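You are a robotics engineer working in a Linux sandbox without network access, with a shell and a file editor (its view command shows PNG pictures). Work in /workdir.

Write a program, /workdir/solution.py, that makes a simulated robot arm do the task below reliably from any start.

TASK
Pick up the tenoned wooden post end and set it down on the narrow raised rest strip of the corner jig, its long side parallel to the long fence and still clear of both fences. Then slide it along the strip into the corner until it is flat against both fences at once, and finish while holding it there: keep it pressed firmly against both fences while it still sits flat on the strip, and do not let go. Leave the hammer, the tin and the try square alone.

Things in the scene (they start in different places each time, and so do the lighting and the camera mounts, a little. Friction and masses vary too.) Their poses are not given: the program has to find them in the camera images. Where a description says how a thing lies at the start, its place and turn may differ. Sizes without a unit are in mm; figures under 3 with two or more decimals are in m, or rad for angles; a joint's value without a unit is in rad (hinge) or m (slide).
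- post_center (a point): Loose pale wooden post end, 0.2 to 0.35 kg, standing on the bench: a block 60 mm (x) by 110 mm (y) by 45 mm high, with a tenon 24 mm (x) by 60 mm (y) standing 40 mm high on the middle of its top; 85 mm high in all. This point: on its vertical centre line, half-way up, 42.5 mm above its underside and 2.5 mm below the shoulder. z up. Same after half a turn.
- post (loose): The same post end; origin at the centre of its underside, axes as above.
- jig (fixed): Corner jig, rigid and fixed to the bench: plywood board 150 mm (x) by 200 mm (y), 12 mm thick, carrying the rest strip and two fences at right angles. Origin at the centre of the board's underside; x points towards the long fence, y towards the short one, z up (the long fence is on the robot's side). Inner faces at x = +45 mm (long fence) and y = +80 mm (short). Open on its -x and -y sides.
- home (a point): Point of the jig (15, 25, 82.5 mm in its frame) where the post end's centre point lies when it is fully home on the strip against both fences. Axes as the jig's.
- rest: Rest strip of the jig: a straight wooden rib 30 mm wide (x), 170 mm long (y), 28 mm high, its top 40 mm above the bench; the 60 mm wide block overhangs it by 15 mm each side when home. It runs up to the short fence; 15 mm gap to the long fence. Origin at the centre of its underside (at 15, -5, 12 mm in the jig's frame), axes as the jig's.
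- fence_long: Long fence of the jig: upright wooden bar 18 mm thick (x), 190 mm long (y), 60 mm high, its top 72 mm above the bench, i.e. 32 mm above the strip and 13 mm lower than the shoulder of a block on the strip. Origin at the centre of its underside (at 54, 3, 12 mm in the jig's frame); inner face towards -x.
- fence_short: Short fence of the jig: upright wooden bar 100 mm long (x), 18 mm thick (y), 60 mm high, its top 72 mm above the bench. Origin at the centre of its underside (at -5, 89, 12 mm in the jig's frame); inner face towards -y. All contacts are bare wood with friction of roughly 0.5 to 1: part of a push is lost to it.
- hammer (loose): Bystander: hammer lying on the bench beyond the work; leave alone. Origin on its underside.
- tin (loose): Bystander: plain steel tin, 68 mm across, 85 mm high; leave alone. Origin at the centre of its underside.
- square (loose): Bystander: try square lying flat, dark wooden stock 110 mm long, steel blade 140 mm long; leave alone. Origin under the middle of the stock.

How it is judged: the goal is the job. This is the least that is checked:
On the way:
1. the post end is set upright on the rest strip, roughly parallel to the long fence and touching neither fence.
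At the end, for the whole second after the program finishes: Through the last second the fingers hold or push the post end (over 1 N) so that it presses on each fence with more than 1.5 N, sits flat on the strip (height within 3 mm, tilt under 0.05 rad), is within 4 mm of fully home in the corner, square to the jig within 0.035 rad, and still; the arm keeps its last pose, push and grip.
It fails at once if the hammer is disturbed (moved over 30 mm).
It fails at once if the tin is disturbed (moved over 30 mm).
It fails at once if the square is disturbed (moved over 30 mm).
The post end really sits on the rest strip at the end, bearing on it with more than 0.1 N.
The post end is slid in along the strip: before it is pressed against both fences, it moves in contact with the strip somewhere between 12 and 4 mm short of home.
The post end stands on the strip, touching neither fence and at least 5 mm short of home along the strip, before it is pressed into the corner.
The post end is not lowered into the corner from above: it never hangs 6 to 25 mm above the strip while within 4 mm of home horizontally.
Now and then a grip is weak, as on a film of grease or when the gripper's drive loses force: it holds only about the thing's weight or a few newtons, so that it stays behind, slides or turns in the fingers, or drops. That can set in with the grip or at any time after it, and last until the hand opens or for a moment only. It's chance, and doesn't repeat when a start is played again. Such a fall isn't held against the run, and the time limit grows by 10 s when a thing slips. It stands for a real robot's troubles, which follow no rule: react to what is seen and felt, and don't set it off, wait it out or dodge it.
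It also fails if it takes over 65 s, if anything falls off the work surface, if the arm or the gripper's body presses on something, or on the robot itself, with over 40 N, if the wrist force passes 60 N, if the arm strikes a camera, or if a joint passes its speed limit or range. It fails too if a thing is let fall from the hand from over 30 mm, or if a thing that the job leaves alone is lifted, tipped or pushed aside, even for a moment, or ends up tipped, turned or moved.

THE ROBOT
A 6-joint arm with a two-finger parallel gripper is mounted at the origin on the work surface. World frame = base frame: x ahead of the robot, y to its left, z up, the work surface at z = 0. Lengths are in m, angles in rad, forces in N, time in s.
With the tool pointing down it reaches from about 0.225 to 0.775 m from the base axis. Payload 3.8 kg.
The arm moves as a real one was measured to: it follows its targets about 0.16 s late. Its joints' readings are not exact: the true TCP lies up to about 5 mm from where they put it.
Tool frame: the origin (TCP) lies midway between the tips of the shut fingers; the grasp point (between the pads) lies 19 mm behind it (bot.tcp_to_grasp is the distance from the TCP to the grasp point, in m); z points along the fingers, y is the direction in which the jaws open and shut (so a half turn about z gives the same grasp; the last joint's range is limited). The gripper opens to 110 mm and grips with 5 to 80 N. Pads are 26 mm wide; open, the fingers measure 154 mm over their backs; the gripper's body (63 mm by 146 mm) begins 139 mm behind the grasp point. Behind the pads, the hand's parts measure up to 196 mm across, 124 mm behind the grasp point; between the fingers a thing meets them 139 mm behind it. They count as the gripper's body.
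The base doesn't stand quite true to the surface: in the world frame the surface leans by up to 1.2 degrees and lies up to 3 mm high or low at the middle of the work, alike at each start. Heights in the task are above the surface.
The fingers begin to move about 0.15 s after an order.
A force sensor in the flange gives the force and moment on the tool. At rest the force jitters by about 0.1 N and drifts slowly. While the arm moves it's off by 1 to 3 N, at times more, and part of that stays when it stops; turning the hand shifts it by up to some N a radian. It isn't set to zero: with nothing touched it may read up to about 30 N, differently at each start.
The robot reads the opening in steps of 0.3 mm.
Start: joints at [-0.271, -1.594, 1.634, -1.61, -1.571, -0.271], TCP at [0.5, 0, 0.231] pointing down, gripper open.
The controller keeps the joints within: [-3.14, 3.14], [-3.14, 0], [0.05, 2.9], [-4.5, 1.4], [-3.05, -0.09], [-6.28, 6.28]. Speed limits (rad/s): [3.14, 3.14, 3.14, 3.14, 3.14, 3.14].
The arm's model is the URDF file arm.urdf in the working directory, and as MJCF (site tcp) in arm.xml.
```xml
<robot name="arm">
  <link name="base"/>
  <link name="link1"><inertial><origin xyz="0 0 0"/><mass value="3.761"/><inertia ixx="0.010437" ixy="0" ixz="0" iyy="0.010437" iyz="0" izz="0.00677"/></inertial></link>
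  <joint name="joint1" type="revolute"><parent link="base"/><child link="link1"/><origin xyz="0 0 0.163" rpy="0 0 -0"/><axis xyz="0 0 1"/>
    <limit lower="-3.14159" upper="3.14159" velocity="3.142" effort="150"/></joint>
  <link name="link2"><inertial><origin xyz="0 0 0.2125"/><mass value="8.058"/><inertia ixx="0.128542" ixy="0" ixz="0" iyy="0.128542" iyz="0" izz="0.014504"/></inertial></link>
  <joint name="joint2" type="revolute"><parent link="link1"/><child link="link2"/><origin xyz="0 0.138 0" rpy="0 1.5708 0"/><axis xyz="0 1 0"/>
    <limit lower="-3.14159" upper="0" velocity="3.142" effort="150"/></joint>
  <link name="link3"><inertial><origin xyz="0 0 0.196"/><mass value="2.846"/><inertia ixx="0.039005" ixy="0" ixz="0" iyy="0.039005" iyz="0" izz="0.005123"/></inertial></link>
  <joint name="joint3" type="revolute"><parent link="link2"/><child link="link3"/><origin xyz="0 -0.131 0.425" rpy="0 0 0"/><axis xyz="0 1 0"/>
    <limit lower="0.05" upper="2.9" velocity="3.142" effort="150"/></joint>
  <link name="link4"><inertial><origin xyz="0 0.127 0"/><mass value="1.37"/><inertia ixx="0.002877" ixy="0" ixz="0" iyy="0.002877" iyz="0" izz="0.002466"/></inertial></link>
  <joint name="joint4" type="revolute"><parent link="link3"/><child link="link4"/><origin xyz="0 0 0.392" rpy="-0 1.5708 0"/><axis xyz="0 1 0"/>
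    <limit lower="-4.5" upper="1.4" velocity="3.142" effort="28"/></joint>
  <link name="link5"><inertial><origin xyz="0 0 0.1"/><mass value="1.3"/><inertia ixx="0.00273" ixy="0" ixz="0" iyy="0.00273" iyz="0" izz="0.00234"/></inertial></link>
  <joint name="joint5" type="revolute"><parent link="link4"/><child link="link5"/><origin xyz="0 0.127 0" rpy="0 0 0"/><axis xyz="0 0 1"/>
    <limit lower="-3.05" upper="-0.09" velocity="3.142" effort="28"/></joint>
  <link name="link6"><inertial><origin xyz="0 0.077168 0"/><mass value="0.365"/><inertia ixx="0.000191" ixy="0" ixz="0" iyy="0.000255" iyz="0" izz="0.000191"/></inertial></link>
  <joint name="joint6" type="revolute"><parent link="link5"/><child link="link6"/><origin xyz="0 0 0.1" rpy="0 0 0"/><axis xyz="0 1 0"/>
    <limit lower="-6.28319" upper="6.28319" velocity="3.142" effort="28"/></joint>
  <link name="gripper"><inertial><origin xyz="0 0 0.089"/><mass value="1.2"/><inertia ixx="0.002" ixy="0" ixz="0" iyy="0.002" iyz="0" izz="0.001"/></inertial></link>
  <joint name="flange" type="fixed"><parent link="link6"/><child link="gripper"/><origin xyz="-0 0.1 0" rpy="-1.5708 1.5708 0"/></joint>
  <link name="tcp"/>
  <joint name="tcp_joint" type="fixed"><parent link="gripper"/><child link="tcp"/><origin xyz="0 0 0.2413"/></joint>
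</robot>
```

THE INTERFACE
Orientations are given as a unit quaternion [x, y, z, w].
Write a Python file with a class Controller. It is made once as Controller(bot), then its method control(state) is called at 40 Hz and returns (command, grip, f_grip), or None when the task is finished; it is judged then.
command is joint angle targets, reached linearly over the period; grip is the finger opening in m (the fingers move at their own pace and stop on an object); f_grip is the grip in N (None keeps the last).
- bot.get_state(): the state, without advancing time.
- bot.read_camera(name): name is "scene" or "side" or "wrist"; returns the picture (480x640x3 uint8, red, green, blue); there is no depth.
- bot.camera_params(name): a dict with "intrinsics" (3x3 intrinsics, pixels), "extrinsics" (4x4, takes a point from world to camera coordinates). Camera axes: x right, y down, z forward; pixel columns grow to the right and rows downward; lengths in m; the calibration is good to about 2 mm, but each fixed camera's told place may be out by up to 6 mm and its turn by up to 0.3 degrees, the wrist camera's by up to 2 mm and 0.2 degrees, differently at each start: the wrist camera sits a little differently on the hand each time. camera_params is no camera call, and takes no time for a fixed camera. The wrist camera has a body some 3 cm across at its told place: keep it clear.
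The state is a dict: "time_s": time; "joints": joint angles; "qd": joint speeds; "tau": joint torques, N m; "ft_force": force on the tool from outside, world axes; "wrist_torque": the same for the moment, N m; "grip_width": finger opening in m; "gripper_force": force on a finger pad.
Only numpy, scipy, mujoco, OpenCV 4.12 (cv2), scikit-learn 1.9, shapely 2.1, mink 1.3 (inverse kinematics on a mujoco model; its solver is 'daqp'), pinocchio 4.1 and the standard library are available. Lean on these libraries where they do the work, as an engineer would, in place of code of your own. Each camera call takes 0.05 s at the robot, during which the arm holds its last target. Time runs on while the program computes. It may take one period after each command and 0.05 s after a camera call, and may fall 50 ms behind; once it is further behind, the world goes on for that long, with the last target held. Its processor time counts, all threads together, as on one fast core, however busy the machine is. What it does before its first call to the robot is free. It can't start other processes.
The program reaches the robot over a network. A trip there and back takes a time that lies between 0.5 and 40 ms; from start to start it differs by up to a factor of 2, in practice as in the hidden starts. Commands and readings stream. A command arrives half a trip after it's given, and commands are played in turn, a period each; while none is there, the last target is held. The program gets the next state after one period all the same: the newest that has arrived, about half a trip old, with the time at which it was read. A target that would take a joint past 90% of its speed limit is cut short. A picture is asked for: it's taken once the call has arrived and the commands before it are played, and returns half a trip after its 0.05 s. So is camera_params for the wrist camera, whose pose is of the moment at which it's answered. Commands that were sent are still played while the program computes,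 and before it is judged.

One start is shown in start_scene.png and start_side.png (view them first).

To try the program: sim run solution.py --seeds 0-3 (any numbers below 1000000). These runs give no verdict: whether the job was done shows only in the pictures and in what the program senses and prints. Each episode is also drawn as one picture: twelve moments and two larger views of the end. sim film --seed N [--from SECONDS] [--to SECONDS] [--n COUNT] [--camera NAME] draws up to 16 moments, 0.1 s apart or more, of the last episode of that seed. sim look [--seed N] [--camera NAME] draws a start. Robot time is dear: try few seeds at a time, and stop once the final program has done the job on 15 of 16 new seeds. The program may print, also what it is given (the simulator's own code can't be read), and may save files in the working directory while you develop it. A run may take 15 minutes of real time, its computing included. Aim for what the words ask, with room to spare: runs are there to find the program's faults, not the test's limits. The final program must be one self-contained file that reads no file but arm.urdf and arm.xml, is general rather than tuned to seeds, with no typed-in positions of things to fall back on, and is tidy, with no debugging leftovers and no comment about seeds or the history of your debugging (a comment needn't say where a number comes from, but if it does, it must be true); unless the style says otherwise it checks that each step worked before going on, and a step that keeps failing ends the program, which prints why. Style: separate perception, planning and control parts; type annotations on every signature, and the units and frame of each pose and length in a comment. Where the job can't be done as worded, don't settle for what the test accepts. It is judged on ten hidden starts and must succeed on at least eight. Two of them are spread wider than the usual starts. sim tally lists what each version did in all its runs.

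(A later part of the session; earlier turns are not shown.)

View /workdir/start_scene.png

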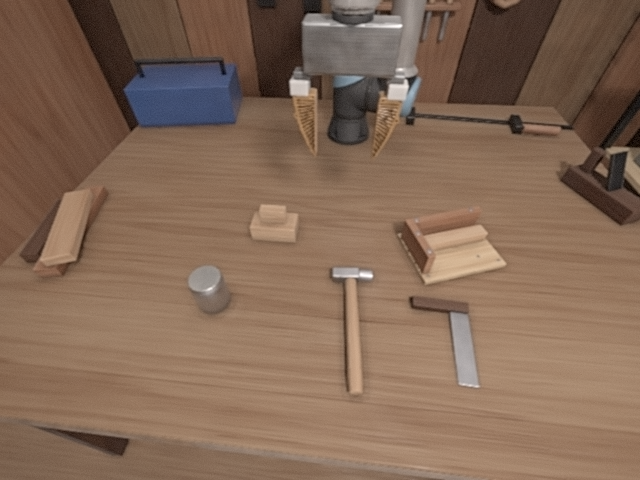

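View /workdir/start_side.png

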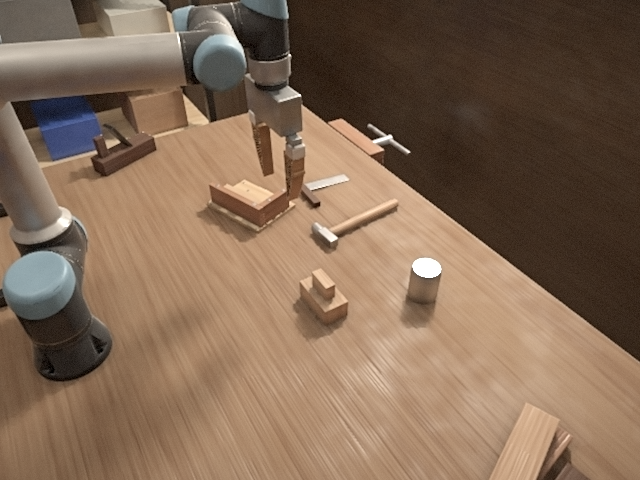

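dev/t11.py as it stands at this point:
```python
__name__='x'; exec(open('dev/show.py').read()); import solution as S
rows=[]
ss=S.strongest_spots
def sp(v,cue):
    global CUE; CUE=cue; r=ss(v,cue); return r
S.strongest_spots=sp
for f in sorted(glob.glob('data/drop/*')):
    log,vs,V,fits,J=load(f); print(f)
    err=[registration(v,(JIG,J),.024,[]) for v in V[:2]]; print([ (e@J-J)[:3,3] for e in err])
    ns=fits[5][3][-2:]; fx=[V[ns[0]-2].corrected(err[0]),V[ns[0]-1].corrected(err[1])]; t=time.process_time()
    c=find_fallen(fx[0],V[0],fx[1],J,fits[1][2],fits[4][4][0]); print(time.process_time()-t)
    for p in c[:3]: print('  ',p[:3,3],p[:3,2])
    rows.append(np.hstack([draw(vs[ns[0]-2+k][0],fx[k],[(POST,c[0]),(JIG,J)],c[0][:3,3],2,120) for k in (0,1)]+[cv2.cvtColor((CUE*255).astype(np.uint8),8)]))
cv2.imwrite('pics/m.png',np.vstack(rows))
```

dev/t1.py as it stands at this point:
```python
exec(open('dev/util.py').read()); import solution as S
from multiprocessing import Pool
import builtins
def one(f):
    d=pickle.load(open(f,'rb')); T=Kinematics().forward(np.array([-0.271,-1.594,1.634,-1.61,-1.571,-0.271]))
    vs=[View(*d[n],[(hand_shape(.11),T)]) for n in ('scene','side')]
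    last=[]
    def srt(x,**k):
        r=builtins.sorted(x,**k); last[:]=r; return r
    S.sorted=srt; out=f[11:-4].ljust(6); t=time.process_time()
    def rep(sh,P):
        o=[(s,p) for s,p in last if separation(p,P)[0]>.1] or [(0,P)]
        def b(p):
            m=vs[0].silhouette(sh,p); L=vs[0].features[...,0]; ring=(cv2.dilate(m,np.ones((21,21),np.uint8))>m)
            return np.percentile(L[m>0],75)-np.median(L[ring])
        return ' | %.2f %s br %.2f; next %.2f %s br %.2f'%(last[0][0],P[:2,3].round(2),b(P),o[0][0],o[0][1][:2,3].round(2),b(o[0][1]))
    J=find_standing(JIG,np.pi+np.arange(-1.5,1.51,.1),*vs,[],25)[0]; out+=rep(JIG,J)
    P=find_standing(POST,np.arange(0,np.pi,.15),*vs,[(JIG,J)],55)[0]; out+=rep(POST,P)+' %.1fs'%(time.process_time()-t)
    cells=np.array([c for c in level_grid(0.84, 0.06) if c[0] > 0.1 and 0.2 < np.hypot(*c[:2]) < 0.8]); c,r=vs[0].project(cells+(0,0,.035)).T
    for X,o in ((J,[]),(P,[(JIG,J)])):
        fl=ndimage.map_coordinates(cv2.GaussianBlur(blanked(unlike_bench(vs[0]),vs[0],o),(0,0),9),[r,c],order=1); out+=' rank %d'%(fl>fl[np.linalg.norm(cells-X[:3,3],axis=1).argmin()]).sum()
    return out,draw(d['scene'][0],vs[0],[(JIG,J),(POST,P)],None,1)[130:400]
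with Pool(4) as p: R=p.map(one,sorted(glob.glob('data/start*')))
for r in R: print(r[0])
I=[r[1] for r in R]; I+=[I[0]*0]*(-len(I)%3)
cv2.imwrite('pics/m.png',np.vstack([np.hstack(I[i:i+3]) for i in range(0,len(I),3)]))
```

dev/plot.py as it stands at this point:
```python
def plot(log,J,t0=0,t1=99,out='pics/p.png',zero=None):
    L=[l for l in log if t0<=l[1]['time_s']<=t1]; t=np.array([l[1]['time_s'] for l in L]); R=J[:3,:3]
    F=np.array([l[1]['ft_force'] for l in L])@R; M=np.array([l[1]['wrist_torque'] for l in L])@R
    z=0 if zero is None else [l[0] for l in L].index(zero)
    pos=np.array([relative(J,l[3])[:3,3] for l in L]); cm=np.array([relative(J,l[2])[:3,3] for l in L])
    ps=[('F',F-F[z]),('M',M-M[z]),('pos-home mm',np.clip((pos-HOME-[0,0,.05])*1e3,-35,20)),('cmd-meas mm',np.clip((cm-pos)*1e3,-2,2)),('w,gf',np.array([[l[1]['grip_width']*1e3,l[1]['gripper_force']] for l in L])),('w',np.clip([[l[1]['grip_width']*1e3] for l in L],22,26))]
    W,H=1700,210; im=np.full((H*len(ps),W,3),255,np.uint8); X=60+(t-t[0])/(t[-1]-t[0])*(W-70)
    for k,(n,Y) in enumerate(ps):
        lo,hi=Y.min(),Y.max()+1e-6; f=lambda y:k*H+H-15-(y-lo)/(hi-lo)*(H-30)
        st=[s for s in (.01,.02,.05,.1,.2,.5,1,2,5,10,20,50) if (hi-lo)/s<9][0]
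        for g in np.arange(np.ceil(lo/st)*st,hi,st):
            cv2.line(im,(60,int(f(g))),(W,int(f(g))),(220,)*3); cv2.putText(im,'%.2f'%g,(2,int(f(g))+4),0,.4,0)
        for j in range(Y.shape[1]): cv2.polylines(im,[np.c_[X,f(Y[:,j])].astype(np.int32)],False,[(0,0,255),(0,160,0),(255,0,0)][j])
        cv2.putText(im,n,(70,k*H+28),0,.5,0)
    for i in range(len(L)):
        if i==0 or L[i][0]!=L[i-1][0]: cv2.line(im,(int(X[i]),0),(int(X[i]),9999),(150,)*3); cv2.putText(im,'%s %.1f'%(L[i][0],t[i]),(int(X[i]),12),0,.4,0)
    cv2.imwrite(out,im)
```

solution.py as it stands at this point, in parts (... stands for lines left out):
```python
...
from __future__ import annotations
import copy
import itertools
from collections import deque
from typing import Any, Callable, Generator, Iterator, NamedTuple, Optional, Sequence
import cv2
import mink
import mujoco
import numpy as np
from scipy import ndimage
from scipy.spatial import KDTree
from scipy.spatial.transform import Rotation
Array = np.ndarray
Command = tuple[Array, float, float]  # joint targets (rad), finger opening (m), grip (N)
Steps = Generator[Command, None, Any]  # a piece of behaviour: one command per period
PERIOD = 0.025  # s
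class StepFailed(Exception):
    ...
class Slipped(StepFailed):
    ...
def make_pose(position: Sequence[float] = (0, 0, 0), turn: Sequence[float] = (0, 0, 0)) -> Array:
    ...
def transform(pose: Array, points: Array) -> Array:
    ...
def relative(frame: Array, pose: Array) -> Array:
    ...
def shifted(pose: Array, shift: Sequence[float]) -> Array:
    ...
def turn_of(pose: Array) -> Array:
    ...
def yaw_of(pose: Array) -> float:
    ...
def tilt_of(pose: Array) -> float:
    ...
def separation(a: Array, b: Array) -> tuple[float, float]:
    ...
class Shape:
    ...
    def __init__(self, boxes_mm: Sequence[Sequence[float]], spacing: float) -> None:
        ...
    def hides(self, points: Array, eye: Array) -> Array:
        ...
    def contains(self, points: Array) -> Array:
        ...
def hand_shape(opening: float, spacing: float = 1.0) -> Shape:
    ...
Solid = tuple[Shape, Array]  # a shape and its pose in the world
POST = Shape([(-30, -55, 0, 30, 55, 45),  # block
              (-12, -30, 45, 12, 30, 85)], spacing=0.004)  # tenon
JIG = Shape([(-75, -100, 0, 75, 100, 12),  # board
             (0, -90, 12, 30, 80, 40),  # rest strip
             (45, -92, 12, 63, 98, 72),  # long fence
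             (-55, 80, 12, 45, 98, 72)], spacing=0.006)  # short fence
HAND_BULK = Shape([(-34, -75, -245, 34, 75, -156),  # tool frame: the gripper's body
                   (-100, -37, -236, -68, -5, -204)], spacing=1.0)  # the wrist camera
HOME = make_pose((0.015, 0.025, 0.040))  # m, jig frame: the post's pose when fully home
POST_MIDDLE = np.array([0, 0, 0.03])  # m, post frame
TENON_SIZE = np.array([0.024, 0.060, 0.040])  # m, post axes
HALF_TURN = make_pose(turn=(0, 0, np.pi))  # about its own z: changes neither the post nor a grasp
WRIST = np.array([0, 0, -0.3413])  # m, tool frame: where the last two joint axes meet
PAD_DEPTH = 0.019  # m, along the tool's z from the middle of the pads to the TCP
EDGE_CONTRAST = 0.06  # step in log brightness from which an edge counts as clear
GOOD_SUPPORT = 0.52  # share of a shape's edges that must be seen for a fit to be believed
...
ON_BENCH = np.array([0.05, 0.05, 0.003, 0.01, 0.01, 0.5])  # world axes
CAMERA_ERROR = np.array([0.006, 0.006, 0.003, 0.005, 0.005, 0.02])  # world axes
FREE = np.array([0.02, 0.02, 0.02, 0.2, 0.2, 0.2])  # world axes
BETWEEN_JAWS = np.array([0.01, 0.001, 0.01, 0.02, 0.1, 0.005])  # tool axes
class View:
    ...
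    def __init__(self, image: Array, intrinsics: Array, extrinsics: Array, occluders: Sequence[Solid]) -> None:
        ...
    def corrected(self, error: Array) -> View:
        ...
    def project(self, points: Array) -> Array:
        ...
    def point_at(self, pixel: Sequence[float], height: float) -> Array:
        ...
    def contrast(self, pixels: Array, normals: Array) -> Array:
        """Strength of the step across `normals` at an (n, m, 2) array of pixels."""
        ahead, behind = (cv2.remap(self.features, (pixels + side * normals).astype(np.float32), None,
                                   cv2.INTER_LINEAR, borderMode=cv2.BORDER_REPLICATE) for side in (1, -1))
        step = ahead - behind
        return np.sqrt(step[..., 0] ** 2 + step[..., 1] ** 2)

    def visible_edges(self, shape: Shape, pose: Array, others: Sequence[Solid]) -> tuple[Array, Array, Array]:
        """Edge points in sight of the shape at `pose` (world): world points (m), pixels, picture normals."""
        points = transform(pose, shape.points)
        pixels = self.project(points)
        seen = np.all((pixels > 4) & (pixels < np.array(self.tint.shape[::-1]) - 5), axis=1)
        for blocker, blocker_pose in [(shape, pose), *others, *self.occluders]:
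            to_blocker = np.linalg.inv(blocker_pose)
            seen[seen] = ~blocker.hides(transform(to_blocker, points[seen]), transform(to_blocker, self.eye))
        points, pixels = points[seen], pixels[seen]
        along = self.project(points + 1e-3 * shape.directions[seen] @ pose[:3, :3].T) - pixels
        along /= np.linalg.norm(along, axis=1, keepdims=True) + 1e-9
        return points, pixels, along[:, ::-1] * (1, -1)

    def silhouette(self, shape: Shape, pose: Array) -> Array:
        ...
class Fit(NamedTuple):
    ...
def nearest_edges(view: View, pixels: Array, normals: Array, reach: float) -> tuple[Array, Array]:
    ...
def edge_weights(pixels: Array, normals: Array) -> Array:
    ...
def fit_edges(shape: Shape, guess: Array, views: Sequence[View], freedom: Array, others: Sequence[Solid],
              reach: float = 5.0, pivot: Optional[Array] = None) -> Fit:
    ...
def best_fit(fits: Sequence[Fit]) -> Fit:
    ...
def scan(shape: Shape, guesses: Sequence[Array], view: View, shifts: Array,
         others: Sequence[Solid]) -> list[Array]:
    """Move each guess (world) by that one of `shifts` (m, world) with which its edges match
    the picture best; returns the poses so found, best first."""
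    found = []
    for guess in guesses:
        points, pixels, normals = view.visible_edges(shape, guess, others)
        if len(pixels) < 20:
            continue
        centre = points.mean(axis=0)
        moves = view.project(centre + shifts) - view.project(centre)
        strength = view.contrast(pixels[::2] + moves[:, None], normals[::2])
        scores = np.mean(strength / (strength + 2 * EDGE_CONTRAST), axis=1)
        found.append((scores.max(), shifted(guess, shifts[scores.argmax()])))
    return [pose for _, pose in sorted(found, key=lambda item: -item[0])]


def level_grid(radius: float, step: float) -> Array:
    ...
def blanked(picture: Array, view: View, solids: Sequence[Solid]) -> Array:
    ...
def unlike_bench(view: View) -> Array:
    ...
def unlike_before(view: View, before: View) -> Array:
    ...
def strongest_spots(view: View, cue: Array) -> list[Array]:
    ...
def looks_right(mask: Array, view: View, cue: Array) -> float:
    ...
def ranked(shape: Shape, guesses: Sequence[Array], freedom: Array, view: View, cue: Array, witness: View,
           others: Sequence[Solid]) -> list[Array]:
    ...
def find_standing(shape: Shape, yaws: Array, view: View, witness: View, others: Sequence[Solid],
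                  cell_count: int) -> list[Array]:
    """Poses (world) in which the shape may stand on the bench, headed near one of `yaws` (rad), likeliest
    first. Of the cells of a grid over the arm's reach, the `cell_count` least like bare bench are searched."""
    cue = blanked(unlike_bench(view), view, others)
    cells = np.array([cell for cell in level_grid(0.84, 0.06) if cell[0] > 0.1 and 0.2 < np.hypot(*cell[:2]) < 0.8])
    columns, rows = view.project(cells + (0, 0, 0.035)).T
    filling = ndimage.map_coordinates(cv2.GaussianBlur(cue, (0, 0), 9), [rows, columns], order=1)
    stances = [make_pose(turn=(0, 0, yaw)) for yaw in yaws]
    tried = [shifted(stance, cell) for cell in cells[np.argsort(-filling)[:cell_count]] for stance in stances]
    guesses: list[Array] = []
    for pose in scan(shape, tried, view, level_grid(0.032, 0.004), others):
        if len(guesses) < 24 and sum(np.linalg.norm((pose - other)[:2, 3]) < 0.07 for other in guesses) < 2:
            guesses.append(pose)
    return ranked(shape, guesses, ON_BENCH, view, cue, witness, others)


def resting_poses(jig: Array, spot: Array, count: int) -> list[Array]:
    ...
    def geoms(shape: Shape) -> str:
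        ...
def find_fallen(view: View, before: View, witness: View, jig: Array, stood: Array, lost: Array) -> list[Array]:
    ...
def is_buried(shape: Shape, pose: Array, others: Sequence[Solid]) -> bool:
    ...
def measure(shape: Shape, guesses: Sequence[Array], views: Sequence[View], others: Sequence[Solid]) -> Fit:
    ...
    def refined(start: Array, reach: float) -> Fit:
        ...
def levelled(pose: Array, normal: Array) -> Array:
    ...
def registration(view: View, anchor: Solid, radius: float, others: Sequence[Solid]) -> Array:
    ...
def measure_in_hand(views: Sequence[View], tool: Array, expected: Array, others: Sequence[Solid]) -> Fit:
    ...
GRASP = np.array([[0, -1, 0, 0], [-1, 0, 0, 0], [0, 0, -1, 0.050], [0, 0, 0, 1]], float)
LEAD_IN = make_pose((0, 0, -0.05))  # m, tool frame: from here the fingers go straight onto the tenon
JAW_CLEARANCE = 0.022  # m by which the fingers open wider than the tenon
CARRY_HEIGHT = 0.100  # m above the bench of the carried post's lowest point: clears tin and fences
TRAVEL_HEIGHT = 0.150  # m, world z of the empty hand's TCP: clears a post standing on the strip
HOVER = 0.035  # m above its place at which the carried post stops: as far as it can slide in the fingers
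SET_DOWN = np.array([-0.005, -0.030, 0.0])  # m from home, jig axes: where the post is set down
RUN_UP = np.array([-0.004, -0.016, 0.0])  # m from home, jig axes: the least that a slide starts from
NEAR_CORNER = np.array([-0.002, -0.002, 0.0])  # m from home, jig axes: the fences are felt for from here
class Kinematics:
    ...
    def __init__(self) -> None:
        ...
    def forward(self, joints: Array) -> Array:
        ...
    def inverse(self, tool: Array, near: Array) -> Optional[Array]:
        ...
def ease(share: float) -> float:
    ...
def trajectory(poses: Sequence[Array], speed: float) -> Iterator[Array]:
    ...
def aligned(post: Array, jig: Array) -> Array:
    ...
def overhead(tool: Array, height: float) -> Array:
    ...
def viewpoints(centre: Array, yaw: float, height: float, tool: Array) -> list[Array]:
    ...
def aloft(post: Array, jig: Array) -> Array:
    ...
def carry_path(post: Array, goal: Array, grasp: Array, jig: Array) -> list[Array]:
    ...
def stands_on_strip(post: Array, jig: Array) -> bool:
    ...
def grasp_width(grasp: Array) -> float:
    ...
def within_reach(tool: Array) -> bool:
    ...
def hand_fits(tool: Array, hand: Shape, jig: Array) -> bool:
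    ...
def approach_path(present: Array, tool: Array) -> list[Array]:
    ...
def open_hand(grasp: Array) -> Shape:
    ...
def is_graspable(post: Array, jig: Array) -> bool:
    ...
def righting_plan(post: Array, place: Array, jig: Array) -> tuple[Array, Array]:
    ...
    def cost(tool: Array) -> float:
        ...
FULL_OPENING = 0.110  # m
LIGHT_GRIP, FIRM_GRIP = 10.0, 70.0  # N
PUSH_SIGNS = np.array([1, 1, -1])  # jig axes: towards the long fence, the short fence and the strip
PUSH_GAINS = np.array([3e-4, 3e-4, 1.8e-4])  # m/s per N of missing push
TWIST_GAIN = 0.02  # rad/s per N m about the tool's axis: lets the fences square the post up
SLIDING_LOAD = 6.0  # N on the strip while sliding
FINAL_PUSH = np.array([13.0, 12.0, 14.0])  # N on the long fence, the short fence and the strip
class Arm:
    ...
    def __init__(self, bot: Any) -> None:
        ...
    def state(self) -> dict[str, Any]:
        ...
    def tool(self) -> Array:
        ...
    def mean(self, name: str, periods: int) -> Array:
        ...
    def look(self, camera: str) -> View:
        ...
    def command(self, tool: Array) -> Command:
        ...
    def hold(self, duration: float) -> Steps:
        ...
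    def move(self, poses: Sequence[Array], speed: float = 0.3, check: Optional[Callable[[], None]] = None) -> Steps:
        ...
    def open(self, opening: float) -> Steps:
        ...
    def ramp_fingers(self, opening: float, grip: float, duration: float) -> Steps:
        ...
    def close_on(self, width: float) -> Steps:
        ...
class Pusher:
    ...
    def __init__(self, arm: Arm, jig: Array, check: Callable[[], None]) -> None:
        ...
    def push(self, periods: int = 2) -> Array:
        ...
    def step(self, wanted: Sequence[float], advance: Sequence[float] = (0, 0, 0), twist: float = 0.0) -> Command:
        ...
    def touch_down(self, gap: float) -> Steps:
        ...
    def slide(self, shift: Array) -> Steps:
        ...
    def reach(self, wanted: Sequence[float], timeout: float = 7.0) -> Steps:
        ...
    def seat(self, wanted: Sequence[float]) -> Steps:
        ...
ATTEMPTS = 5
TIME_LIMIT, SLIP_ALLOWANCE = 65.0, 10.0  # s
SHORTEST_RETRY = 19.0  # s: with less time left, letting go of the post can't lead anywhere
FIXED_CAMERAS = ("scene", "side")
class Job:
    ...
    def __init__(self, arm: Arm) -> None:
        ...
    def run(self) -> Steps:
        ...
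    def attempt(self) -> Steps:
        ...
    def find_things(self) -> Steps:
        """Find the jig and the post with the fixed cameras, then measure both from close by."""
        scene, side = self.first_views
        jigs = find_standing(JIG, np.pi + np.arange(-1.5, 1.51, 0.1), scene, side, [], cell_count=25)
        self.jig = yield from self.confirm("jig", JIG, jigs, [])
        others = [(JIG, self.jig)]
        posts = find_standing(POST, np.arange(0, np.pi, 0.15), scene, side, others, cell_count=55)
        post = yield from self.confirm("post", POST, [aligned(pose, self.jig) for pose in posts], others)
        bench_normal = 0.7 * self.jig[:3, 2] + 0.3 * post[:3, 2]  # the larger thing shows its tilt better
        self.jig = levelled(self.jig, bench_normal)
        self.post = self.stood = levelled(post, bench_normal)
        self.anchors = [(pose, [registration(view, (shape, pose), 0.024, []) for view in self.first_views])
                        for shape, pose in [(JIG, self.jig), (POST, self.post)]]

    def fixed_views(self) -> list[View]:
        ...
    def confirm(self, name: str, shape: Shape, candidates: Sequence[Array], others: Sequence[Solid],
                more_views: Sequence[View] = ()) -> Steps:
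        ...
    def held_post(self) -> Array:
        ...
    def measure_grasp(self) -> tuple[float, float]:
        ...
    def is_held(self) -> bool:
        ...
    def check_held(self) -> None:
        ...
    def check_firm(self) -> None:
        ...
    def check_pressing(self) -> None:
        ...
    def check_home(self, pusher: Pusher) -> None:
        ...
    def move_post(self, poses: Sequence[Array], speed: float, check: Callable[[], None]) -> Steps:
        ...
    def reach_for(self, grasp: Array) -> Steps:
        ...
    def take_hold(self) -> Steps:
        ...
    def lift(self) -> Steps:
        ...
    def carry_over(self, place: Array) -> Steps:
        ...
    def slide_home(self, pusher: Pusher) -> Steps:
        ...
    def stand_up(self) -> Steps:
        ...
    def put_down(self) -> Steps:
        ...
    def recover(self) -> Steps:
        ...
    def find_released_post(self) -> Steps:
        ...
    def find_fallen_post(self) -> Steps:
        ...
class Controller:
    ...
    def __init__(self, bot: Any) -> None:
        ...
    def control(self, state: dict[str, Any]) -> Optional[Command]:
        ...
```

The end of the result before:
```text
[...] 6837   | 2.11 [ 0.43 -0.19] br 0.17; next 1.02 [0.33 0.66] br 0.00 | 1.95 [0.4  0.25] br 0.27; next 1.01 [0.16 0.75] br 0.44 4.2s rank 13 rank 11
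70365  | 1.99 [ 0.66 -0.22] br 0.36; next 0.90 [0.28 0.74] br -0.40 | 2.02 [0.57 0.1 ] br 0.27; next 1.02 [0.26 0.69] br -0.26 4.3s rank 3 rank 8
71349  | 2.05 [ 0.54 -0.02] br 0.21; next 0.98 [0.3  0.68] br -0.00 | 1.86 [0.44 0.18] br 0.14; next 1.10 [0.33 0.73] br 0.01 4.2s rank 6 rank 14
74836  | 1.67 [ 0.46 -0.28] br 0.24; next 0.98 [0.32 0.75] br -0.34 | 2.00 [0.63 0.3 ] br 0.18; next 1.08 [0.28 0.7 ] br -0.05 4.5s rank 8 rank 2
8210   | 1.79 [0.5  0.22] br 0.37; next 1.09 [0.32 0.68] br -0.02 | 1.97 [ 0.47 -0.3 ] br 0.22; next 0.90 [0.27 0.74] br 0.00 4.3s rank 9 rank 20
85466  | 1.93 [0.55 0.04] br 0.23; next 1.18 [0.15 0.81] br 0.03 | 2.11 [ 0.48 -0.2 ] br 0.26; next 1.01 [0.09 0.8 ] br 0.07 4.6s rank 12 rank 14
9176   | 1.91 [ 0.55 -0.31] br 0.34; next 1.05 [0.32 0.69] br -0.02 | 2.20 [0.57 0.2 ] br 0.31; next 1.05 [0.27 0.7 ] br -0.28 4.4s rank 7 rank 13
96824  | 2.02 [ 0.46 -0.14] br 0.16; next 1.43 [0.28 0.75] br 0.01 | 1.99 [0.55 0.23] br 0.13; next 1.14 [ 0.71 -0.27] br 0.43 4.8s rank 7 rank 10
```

```bash
cd /workdir; python3 - <<'E'
exec(open('dev/ed.py').read())
rep("    filling = ndimage.map_coordinates(cv2.GaussianBlur(cue, (0, 0), 9), [rows, columns], order=1)\n","    spread = ndimage.maximum_filter(cv2.GaussianBlur(cue, (0, 0), 8), (15, 25))  # over about a cell\n    filling = ndimage.map_coordinates(spread, [rows, columns], order=1)\n")
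rep("cell_count=55","cell_count=80"); rep("cell_count=25","cell_count=30"); rep("level_grid(0.032, 0.004)","level_grid(0.03, 0.005)")
rep("np.arange(-1.5, 1.51, 0.1)","np.arange(-1.44, 1.45, 0.12)"); rep("np.arange(0, np.pi, 0.15)","np.arange(0, np.pi, 0.175)")
save()
E
sed -i 's/,\[\],25)/,[],30)/; s/,55)\[0\]/,80)[0]/; s/-1.5,1.51,.1)/-1.44,1.45,.12)/; s/np.pi,.15)/np.pi,.175)/; s/cv2.GaussianBlur(blanked(unlike_bench(vs\[0\]),vs\[0\],o),(0,0),9)/ndimage.maximum_filter(cv2.GaussianBlur(blanked(unlike_bench(vs[0]),vs[0],o),(0,0),8),(15,25))/' dev/t1.py; OMP_NUM_THREADS=1 python3 dev/t1.py; OMP_NUM_THREADS=1 python3 dev/t11.py | grep -A3 pkl | grep -v array
```

```text
16577  | 2.16 [0.67 0.17] br 0.30; next 1.21 [0.25 0.75] br -0.21 | 1.95 [ 0.53 -0.21] br -0.00; next 1.05 [0.24 0.7 ] br -0.42 4.4s rank 13 rank 14
17832  | 1.97 [0.42 0.28] br 0.39; next 1.08 [0.19 0.73] br -0.09 | 2.02 [ 0.49 -0.07] br 0.23; next 0.95 [0.14 0.77] br 0.51 4.6s rank 15 rank 19
25719  | 1.77 [ 0.51 -0.15] br 0.28; next 0.99 [0.15 0.81] br 0.29 | 2.13 [0.52 0.34] br 0.21; next 0.95 [ 0.79 -0.05] br 0.12 4.3s rank 12 rank 12
26432  | 1.92 [0.48 0.25] br 0.33; next 1.40 [0.27 0.75] br -0.16 | 2.00 [ 0.64 -0.27] br 0.21; next 1.03 [0.25 0.69] br -0.39 4.6s rank 7 rank 16
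27499  | 2.03 [ 0.45 -0.2 ] br 0.16; next 0.99 [0.33 0.67] br 0.07 | 1.84 [0.6  0.28] br 0.18; next 1.15 [0.33 0.73] br -0.11 4.4s rank 24 rank 23
27818  | 1.87 [0.51 0.16] br 0.32; next 1.07 [0.26 0.76] br -0.33 | 1.96 [ 0.43 -0.09] br 0.18; next 0.96 [0.25 0.7 ] br -0.30 4.4s rank 9 rank 31
31303  | 2.12 [0.46 0.21] br 0.17; next 0.95 [0.34 0.67] br -0.01 | 1.85 [ 0.67 -0.27] br 0.25; next 1.06 [0.21 0.72] br 0.38 4.3s rank 33 rank 11
32720  | 2.20 [0.47 0.19] br 0.21; next 1.30 [0.28 0.75] br -0.34 | 1.84 [ 0.47 -0.06] br 0.20; next 1.05 [0.26 0.69] br -0.45 4.5s rank 10 rank 18
37822  | 2.00 [0.57 0.2 ] br 0.35; next 1.18 [0.27 0.75] br -0.27 | 1.63 [ 0.48 -0.15] br 0.20; next 1.09 [0.14 0.76] br 0.29 4.4s rank 6 rank 35
45389  | 2.16 [0.61 0.1 ] br 0.29; next 1.06 [0.27 0.75] br -0.33 | 1.94 [ 0.63 -0.17] br 0.20; next 1.13 [ 0.75 -0.25] br 0.39 4.3s rank 13 rank 17
49667  | 1.79 [ 0.48 -0.23] br 0.30; next 1.02 [0.28 0.74] br -0.46 | 2.20 [0.48 0.33] br 0.12; next 1.06 [0.27 0.63] br -0.05 4.4s rank 9 rank 7
52195  | 2.08 [ 0.47 -0.27] br 0.25; next 0.93 [0.33 0.68] br -0.01 | 1.79 [0.62 0.19] br 0.03; next 1.14 [0.32 0.75] br 0.34 4.3s rank 20 rank 58
57813  | 1.99 [0.51 0.14] br 0.35; next 1.00 [0.27 0.75] br -0.27 | 2.04 [ 0.55 -0.14] br 0.28; next 1.25 [0.51 0.03] br 0.02 4.5s rank 19 rank 15
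66854  | 1.89 [ 0.59 -0.12] br 0.34; next 1.11 [0.27 0.75] br -0.23 | 1.90 [0.48 0.26] br 0.27; next 0.87 [0.09 0.8 ] br 0.25 4.5s rank 1 rank 9
6837   | 2.11 [ 0.43 -0.19] br 0.17; next 1.00 [0.33 0.67] br 0.00 | 1.96 [0.4  0.25] br 0.27; next 0.98 [0.15 0.75] br 0.46 4.3s rank 24 rank 19
70365  | 1.99 [ 0.66 -0.22] br 0.36; next 0.93 [0.28 0.74] br -0.40 | 2.02 [0.57 0.1 ] br 0.27; next 0.95 [0.16 0.75] br 0.12 4.4s rank 7 rank 10
71349  | 2.05 [ 0.54 -0.02] br 0.21; next 0.95 [0.32 0.67] br 0.00 | 1.87 [0.44 0.18] br 0.14; next 1.09 [0.33 0.73] br 0.01 4.5s rank 12 rank 24
74836  | 1.68 [ 0.46 -0.28] br 0.24; next 1.02 [0.29 0.73] br -0.33 | 1.99 [0.63 0.3 ] br 0.18; next 1.12 [0.33 0.75] br 0.48 4.3s rank 10 rank 7
8210   | 1.79 [0.49 0.2 ] br 0.34; next 1.10 [0.31 0.68] br -0.01 | 1.97 [ 0.47 -0.3 ] br 0.22; next 0.93 [0.27 0.74] br 0.00 4.4s rank 23 rank 36
85466  | 1.71 [0.55 0.03] br 0.23; next 1.02 [0.14 0.8 ] br 0.08 | 2.11 [ 0.48 -0.2 ] br 0.26; next 1.05 [0.11 0.78] br 0.11 4.3s rank 30 rank 30
9176   | 1.91 [ 0.55 -0.31] br 0.34; next 1.05 [0.16 0.81] br 0.33 | 2.19 [0.57 0.2 ] br 0.31; next 1.09 [0.21 0.67] br -0.03 4.5s rank 16 rank 21
96824  | 2.03 [ 0.46 -0.14] br 0.16; next 1.43 [0.28 0.74] br 0.00 | 1.99 [0.55 0.23] br 0.13; next 1.00 [0.26 0.69] br -0.53 4.5s rank 17 rank 21
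data/drop/run_047_077.pkl
1.940644463
   [ 0.551  -0.2604  0.0328] [ 0.9429 -0.1837 -0.2779]
--
data/drop/run_050_084.pkl
1.8871866029999995
   [ 0.5486 -0.1531  0.0572] [ 0.7674 -0.1678 -0.6188]
--
data/drop/run_060_110.pkl
2.230152369
   [ 0.6341 -0.0617 -0.0014] [-0.0486 -0.0341  0.9982]
--
data/drop/run_067_117.pkl
1.9116577910000006
   [0.7539 0.1679 0.0376] [ 0.8629 -0.3715 -0.3426]
```

```bash
cd /workdir; python3 - <<'E'
exec(open('dev/ed.py').read())
between("    spread = ndimage","    stances =","""    length = np.ptp(shape.corners[..., 1])  # m
    filling = ndimage.map_coordinates(cv2.GaussianBlur(cue, (0, 0), 80 * length), [rows, columns], order=1)
""")
rep("level_grid(0.03, 0.005)","level_grid(0.02 + 0.12 * length, 0.004)"); rep("cell_count=80","cell_count=75"); rep("cell_count=30","cell_count=20")
rep("np.arange(-1.44, 1.45, 0.12)","np.arange(-1.3, 1.31, 0.1)"); rep("for other in guesses) < 2","for other in guesses) < 3"); rep("len(guesses) < 24","len(guesses) < 36")
save()
s=open('dev/t1.py').read()
s=s.replace(",[],30)",",[],20)").replace(",80)[0]",",75)[0]").replace("-1.44,1.45,.12","-1.3,1.31,.1").replace("ndimage.maximum_filter(cv2.GaussianBlur(blanked(unlike_bench(vs[0]),vs[0],o),(0,0),8),(15,25))","cv2.GaussianBlur(blanked(unlike_bench(vs[0]),vs[0],o),(0,0),8.8 if o else 16)").replace(".round(2),b(P)",".round(3),b(P)")
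open('dev/t1.py','w').write(s)
E
OMP_NUM_THREADS=1 python3 dev/t1.py; python3 -c "
import cv2; im=cv2.imread('pics/m.png'); cv2.imwrite('pics/p.png',cv2.resize(im[1620:1890,100:1150],None,fx=1.8,fy=1.8))"
```

View /workdir/pics/p.png

```text
16577  | 2.16 [0.67  0.171] br 0.30; next 1.17 [0.26 0.75] br -0.22 | 1.95 [ 0.526 -0.21 ] br -0.00; next 0.98 [ 0.74 -0.19] br 0.42 6.6s rank 6 rank 11
17832  | 1.97 [0.419 0.282] br 0.39; next 1.02 [0.31 0.67] br 0.00 | 2.02 [ 0.485 -0.066] br 0.23; next 1.06 [0.38 0.19] br 0.06 6.5s rank 5 rank 9
25719  | 1.77 [ 0.505 -0.152] br 0.28; next 0.99 [0.33 0.68] br -0.03 | 2.14 [0.521 0.343] br 0.21; next 1.04 [0.19 0.73] br 0.28 6.4s rank 9 rank 10
26432  | 1.92 [0.482 0.246] br 0.33; next 1.17 [0.27 0.74] br -0.11 | 2.00 [ 0.642 -0.271] br 0.21; next 1.03 [0.25 0.69] br -0.39 6.6s rank 5 rank 19
27499  | 2.03 [ 0.454 -0.202] br 0.16; next 1.00 [0.21 0.71] br 0.13 | 1.85 [0.598 0.283] br 0.18; next 1.17 [0.33 0.73] br -0.11 6.5s rank 10 rank 9
27818  | 1.87 [0.515 0.161] br 0.32; next 1.06 [0.27 0.76] br -0.34 | 1.97 [ 0.427 -0.094] br 0.18; next 0.97 [0.33 0.74] br -0.34 6.7s rank 4 rank 21
31303  | 2.12 [0.46  0.208] br 0.17; next 0.97 [0.34 0.67] br -0.01 | 1.85 [ 0.666 -0.266] br 0.26; next 1.03 [0.27 0.7 ] br -0.42 6.4s rank 4 rank 4
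32720  | 2.20 [0.473 0.195] br 0.21; next 1.33 [0.28 0.74] br -0.33 | 1.84 [ 0.466 -0.055] br 0.20; next 1.05 [0.26 0.69] br -0.45 6.4s rank 2 rank 10
37822  | 2.00 [0.575 0.197] br 0.35; next 1.19 [0.26 0.75] br -0.28 | 1.64 [ 0.48  -0.149] br 0.20; next 1.02 [0.14 0.76] br 0.29 6.3s rank 4 rank 25
45389  | 2.16 [0.611 0.102] br 0.29; next 1.05 [0.26 0.75] br -0.33 | 1.93 [ 0.634 -0.172] br 0.20; next 1.13 [ 0.75 -0.25] br 0.39 6.6s rank 5 rank 9
49667  | 1.80 [ 0.481 -0.226] br 0.30; next 1.05 [0.22 0.7 ] br -0.13 | 2.20 [0.482 0.327] br 0.13; next 1.04 [0.27 0.63] br -0.05 6.3s rank 5 rank 4
52195  | 2.09 [ 0.47  -0.269] br 0.25; next 0.92 [0.33 0.68] br -0.01 | 1.80 [0.616 0.187] br 0.03; next 1.05 [0.33 0.73] br -0.16 5.8s rank 6 rank 47
57813  | 1.99 [0.509 0.138] br 0.35; next 1.03 [0.28 0.75] br -0.28 | 2.04 [ 0.553 -0.138] br 0.28; next 1.24 [0.51 0.03] br 0.02 6.5s rank 9 rank 8
66854  | 1.89 [ 0.585 -0.122] br 0.34; next 1.10 [0.26 0.75] br -0.23 | 1.90 [0.481 0.263] br 0.27; next 0.84 [0.33 0.73] br -0.31 6.2s rank 0 rank 6
6837   | 2.11 [ 0.434 -0.19 ] br 0.17; next 1.02 [0.33 0.66] br 0.00 | 1.95 [0.398 0.249] br 0.27; next 0.97 [0.16 0.75] br 0.42 6.4s rank 9 rank 11
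70365  | 1.99 [ 0.655 -0.224] br 0.36; next 0.90 [0.28 0.74] br -0.40 | 2.02 [0.57  0.096] br 0.27; next 1.00 [0.25 0.69] br -0.30 6.2s rank 2 rank 14
71349  | 2.05 [ 0.544 -0.024] br 0.21; next 0.90 [0.27 0.75] br -0.39 | 1.87 [0.44  0.181] br 0.14; next 1.09 [0.33 0.73] br 0.01 6.3s rank 5 rank 14
74836  | 1.68 [ 0.458 -0.281] br 0.24; next 1.00 [0.15 0.82] br 0.70 | 1.99 [0.635 0.299] br 0.18; next 1.12 [0.32 0.74] br 0.46 6.2s rank 5 rank 2
8210   | 1.79 [0.496 0.219] br 0.37; next 1.09 [0.32 0.68] br -0.02 | 1.97 [ 0.472 -0.298] br 0.22; next 0.96 [0.27 0.74] br 0.00 6.4s rank 7 rank 20
85466  | 1.93 [0.552 0.041] br 0.23; next 1.25 [ 0.46 -0.71] br 0.59 | 2.11 [ 0.475 -0.197] br 0.26; next 1.07 [0.34 0.72] br -0.35 6.3s rank 8 rank 14
9176   | 1.92 [ 0.551 -0.311] br 0.34; next 1.05 [0.21 0.71] br -0.06 | 2.20 [0.572 0.201] br 0.31; next 1.07 [0.27 0.7 ] br -0.25 6.3s rank 7 rank 13
96824  | 2.02 [ 0.463 -0.14 ] br 0.16; next 1.43 [0.28 0.75] br 0.01 | 1.99 [0.549 0.227] br 0.14; next 1.15 [ 0.71 -0.27] br 0.43 6.7s rank 5 rank 10
```

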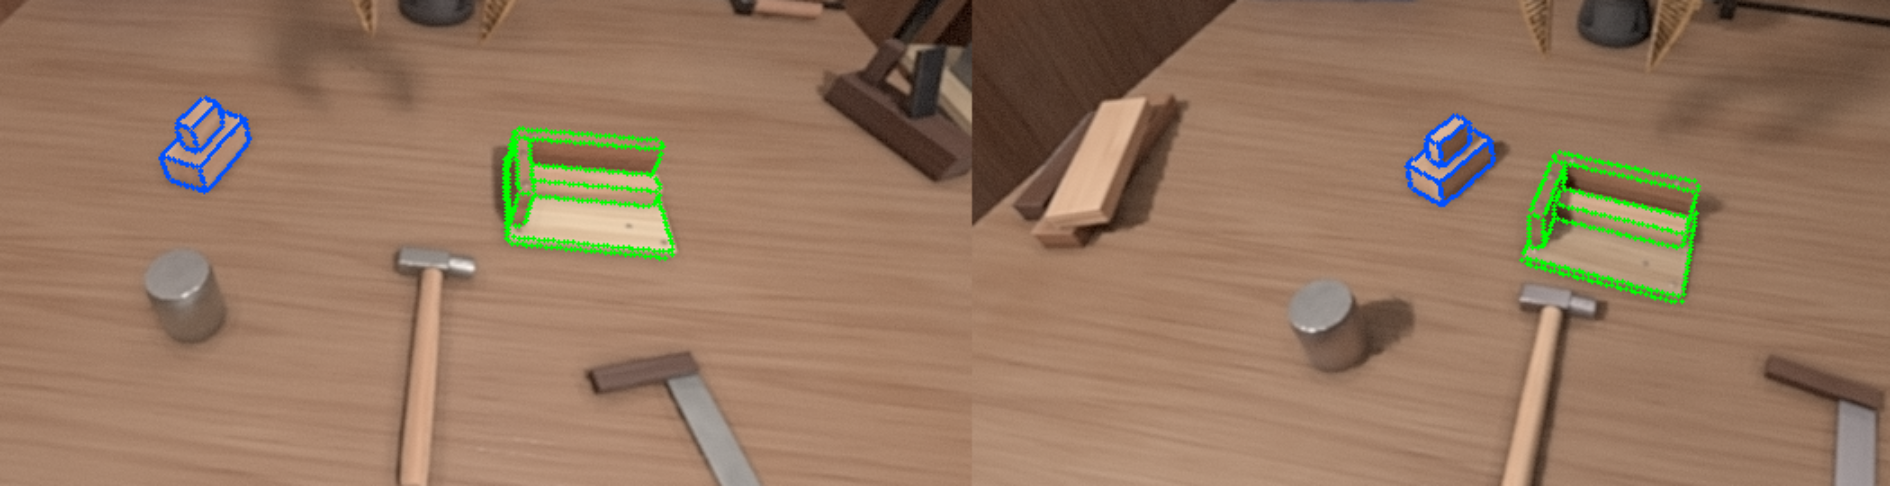

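```bash
cd /workdir; python3 - <<'E'
exec(open('dev/ed.py').read())
between("        ahead, behind = (cv2","    def visible_edges",'''        pixels, normals = np.float32(pixels), np.float32(normals)
        ahead, behind = (cv2.remap(self.features, pixels + side * normals, None, cv2.INTER_LINEAR,
                                   borderMode=cv2.BORDER_REPLICATE) for side in (1, -1))
        return cv2.magnitude(*cv2.split(ahead - behind))

''')
rep("view.contrast(pixels[::2] + moves[:, None], normals[::2])","view.contrast(np.float32(pixels[::2]) + np.float32(moves[:, None]), normals[::2])")
save()
E
OMP_NUM_THREADS=1 python3 dev/t1.py | cut -c1-32,78-108,140-; sim run solution.py --seeds 105 | grep -v drawn; sim run solution.py --seeds 200-203 | grep -v drawn
```

```text
16577  | 2.16 [0.67  0.171] br 00.526 -0.21 ] br -0.00; next 0.ank 6 rank 11
17832  | 1.96 [0.419 0.282] br 0.485 -0.067] br 0.23; next 1.085 rank 9
25719  | 1.77 [ 0.505 -0.152] br[0.521 0.343] br 0.21; next 1.0 9 rank 10
26432  | 1.92 [0.482 0.246] br 00.642 -0.271] br 0.21; next 1.0k 5 rank 19
27499  | 2.03 [ 0.454 -0.202] br0.598 0.283] br 0.18; next 1.16 10 rank 9
27818  | 1.87 [0.515 0.161] br 00.427 -0.094] br 0.18; next 0.9k 4 rank 21
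31303  | 2.12 [0.46  0.208] br 00.666 -0.266] br 0.26; next 1.0k 4 rank 4
32720  | 2.20 [0.473 0.195] br 00.466 -0.055] br 0.20; next 1.0k 2 rank 10
37822  | 2.00 [0.575 0.197] br 00.48  -0.149] br 0.20; next 1.0 4 rank 25
45389  | 2.16 [0.611 0.102] br 00.634 -0.172] br 0.20; next 1.1nk 5 rank 9
49667  | 1.80 [ 0.481 -0.226] br[0.482 0.327] br 0.12; next 1.0k 5 rank 4
52195  | 2.09 [ 0.47  -0.269] br[0.616 0.187] br 0.03; next 1.0k 6 rank 47
57813  | 1.99 [0.509 0.138] br 00.553 -0.138] br 0.28; next 1.2 9 rank 8
66854  | 1.89 [ 0.585 -0.122] br[0.481 0.263] br 0.27; next 0.8k 0 rank 6
6837   | 2.12 [ 0.434 -0.19 ] br0.398 0.249] br 0.27; next 0.98 9 rank 11
70365  | 1.99 [ 0.655 -0.224] br[0.57  0.096] br 0.27; next 0.9k 2 rank 14
71349  | 2.05 [ 0.544 -0.024] br[0.44  0.181] br 0.14; next 1.1 5 rank 14
74836  | 1.67 [ 0.458 -0.281] br0.635 0.299] br 0.18; next 1.105 rank 2
8210   | 1.79 [0.496 0.219] br 00.472 -0.298] br 0.22; next 0.9 7 rank 20
85466  | 1.93 [0.552 0.041] br 0 0.475 -0.197] br 0.26; next 1.nk 8 rank 14
9176   | 1.91 [ 0.551 -0.311] br[0.572 0.201] br 0.31; next 1.0k 7 rank 13
96824  | 2.03 [ 0.463 -0.14 ] br0.549 0.227] br 0.14; next 1.16k 5 rank 10
seed 105: ran (36.14 s, 7.52 s of it while the program computed)
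  peaks (forces smoothed over 0.04 s; joint_speed as a share of its limit): {'wrist_N': 20.54, 'joint_speed': 0.64}
  printed:
    Done: the post is seen 1.6 mm and 0.017 rad from home; the push on the long fence, short fence and strip is [13.  12.3 13.8] N.
1 run
seed 200: ran (36.58 s, 7.97 s of it while the program computed)
  peaks (forces smoothed over 0.04 s; joint_speed as a share of its limit): {'wrist_N': 21.29, 'joint_speed': 0.63}
  printed:
    Done: the post is seen 0.9 mm and 0.007 rad from home; the push on the long fence, short fence and strip is [12.5 12.  13.8] N.
seed 201: ran (34.58 s, 7.86 s of it while the program computed)
  peaks (forces smoothed over 0.04 s; joint_speed as a share of its limit): {'wrist_N': 20.79, 'joint_speed': 0.56}
  printed:
    Done: the post is seen 0.1 mm and 0.011 rad from home; the push on the long fence, short fence and strip is [12.9 12.  13.8] N.
seed 202: ran (35.25 s, 7.37 s of it while the program computed)
  peaks (forces smoothed over 0.04 s; joint_speed as a share of its limit): {'wrist_N': 20.91, 'joint_speed': 0.55}
  printed:
    Done: the post is seen 0.4 mm and 0.008 rad from home; the push on the long fence, short fence and strip is [13.  12.3 13.6] N.
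seed 203: ran (34.11 s, 7.24 s of it while the program computed)
  peaks (forces smoothed over 0.04 s; joint_speed as a share of its limit): {'wrist_N': 20.43, 'joint_speed': 0.61}
  printed:
    Done: the post is seen 0.9 mm and 0.008 rad from home; the push on the long fence, short fence and strip is [12.7 12.  13.7] N.
4 run
```

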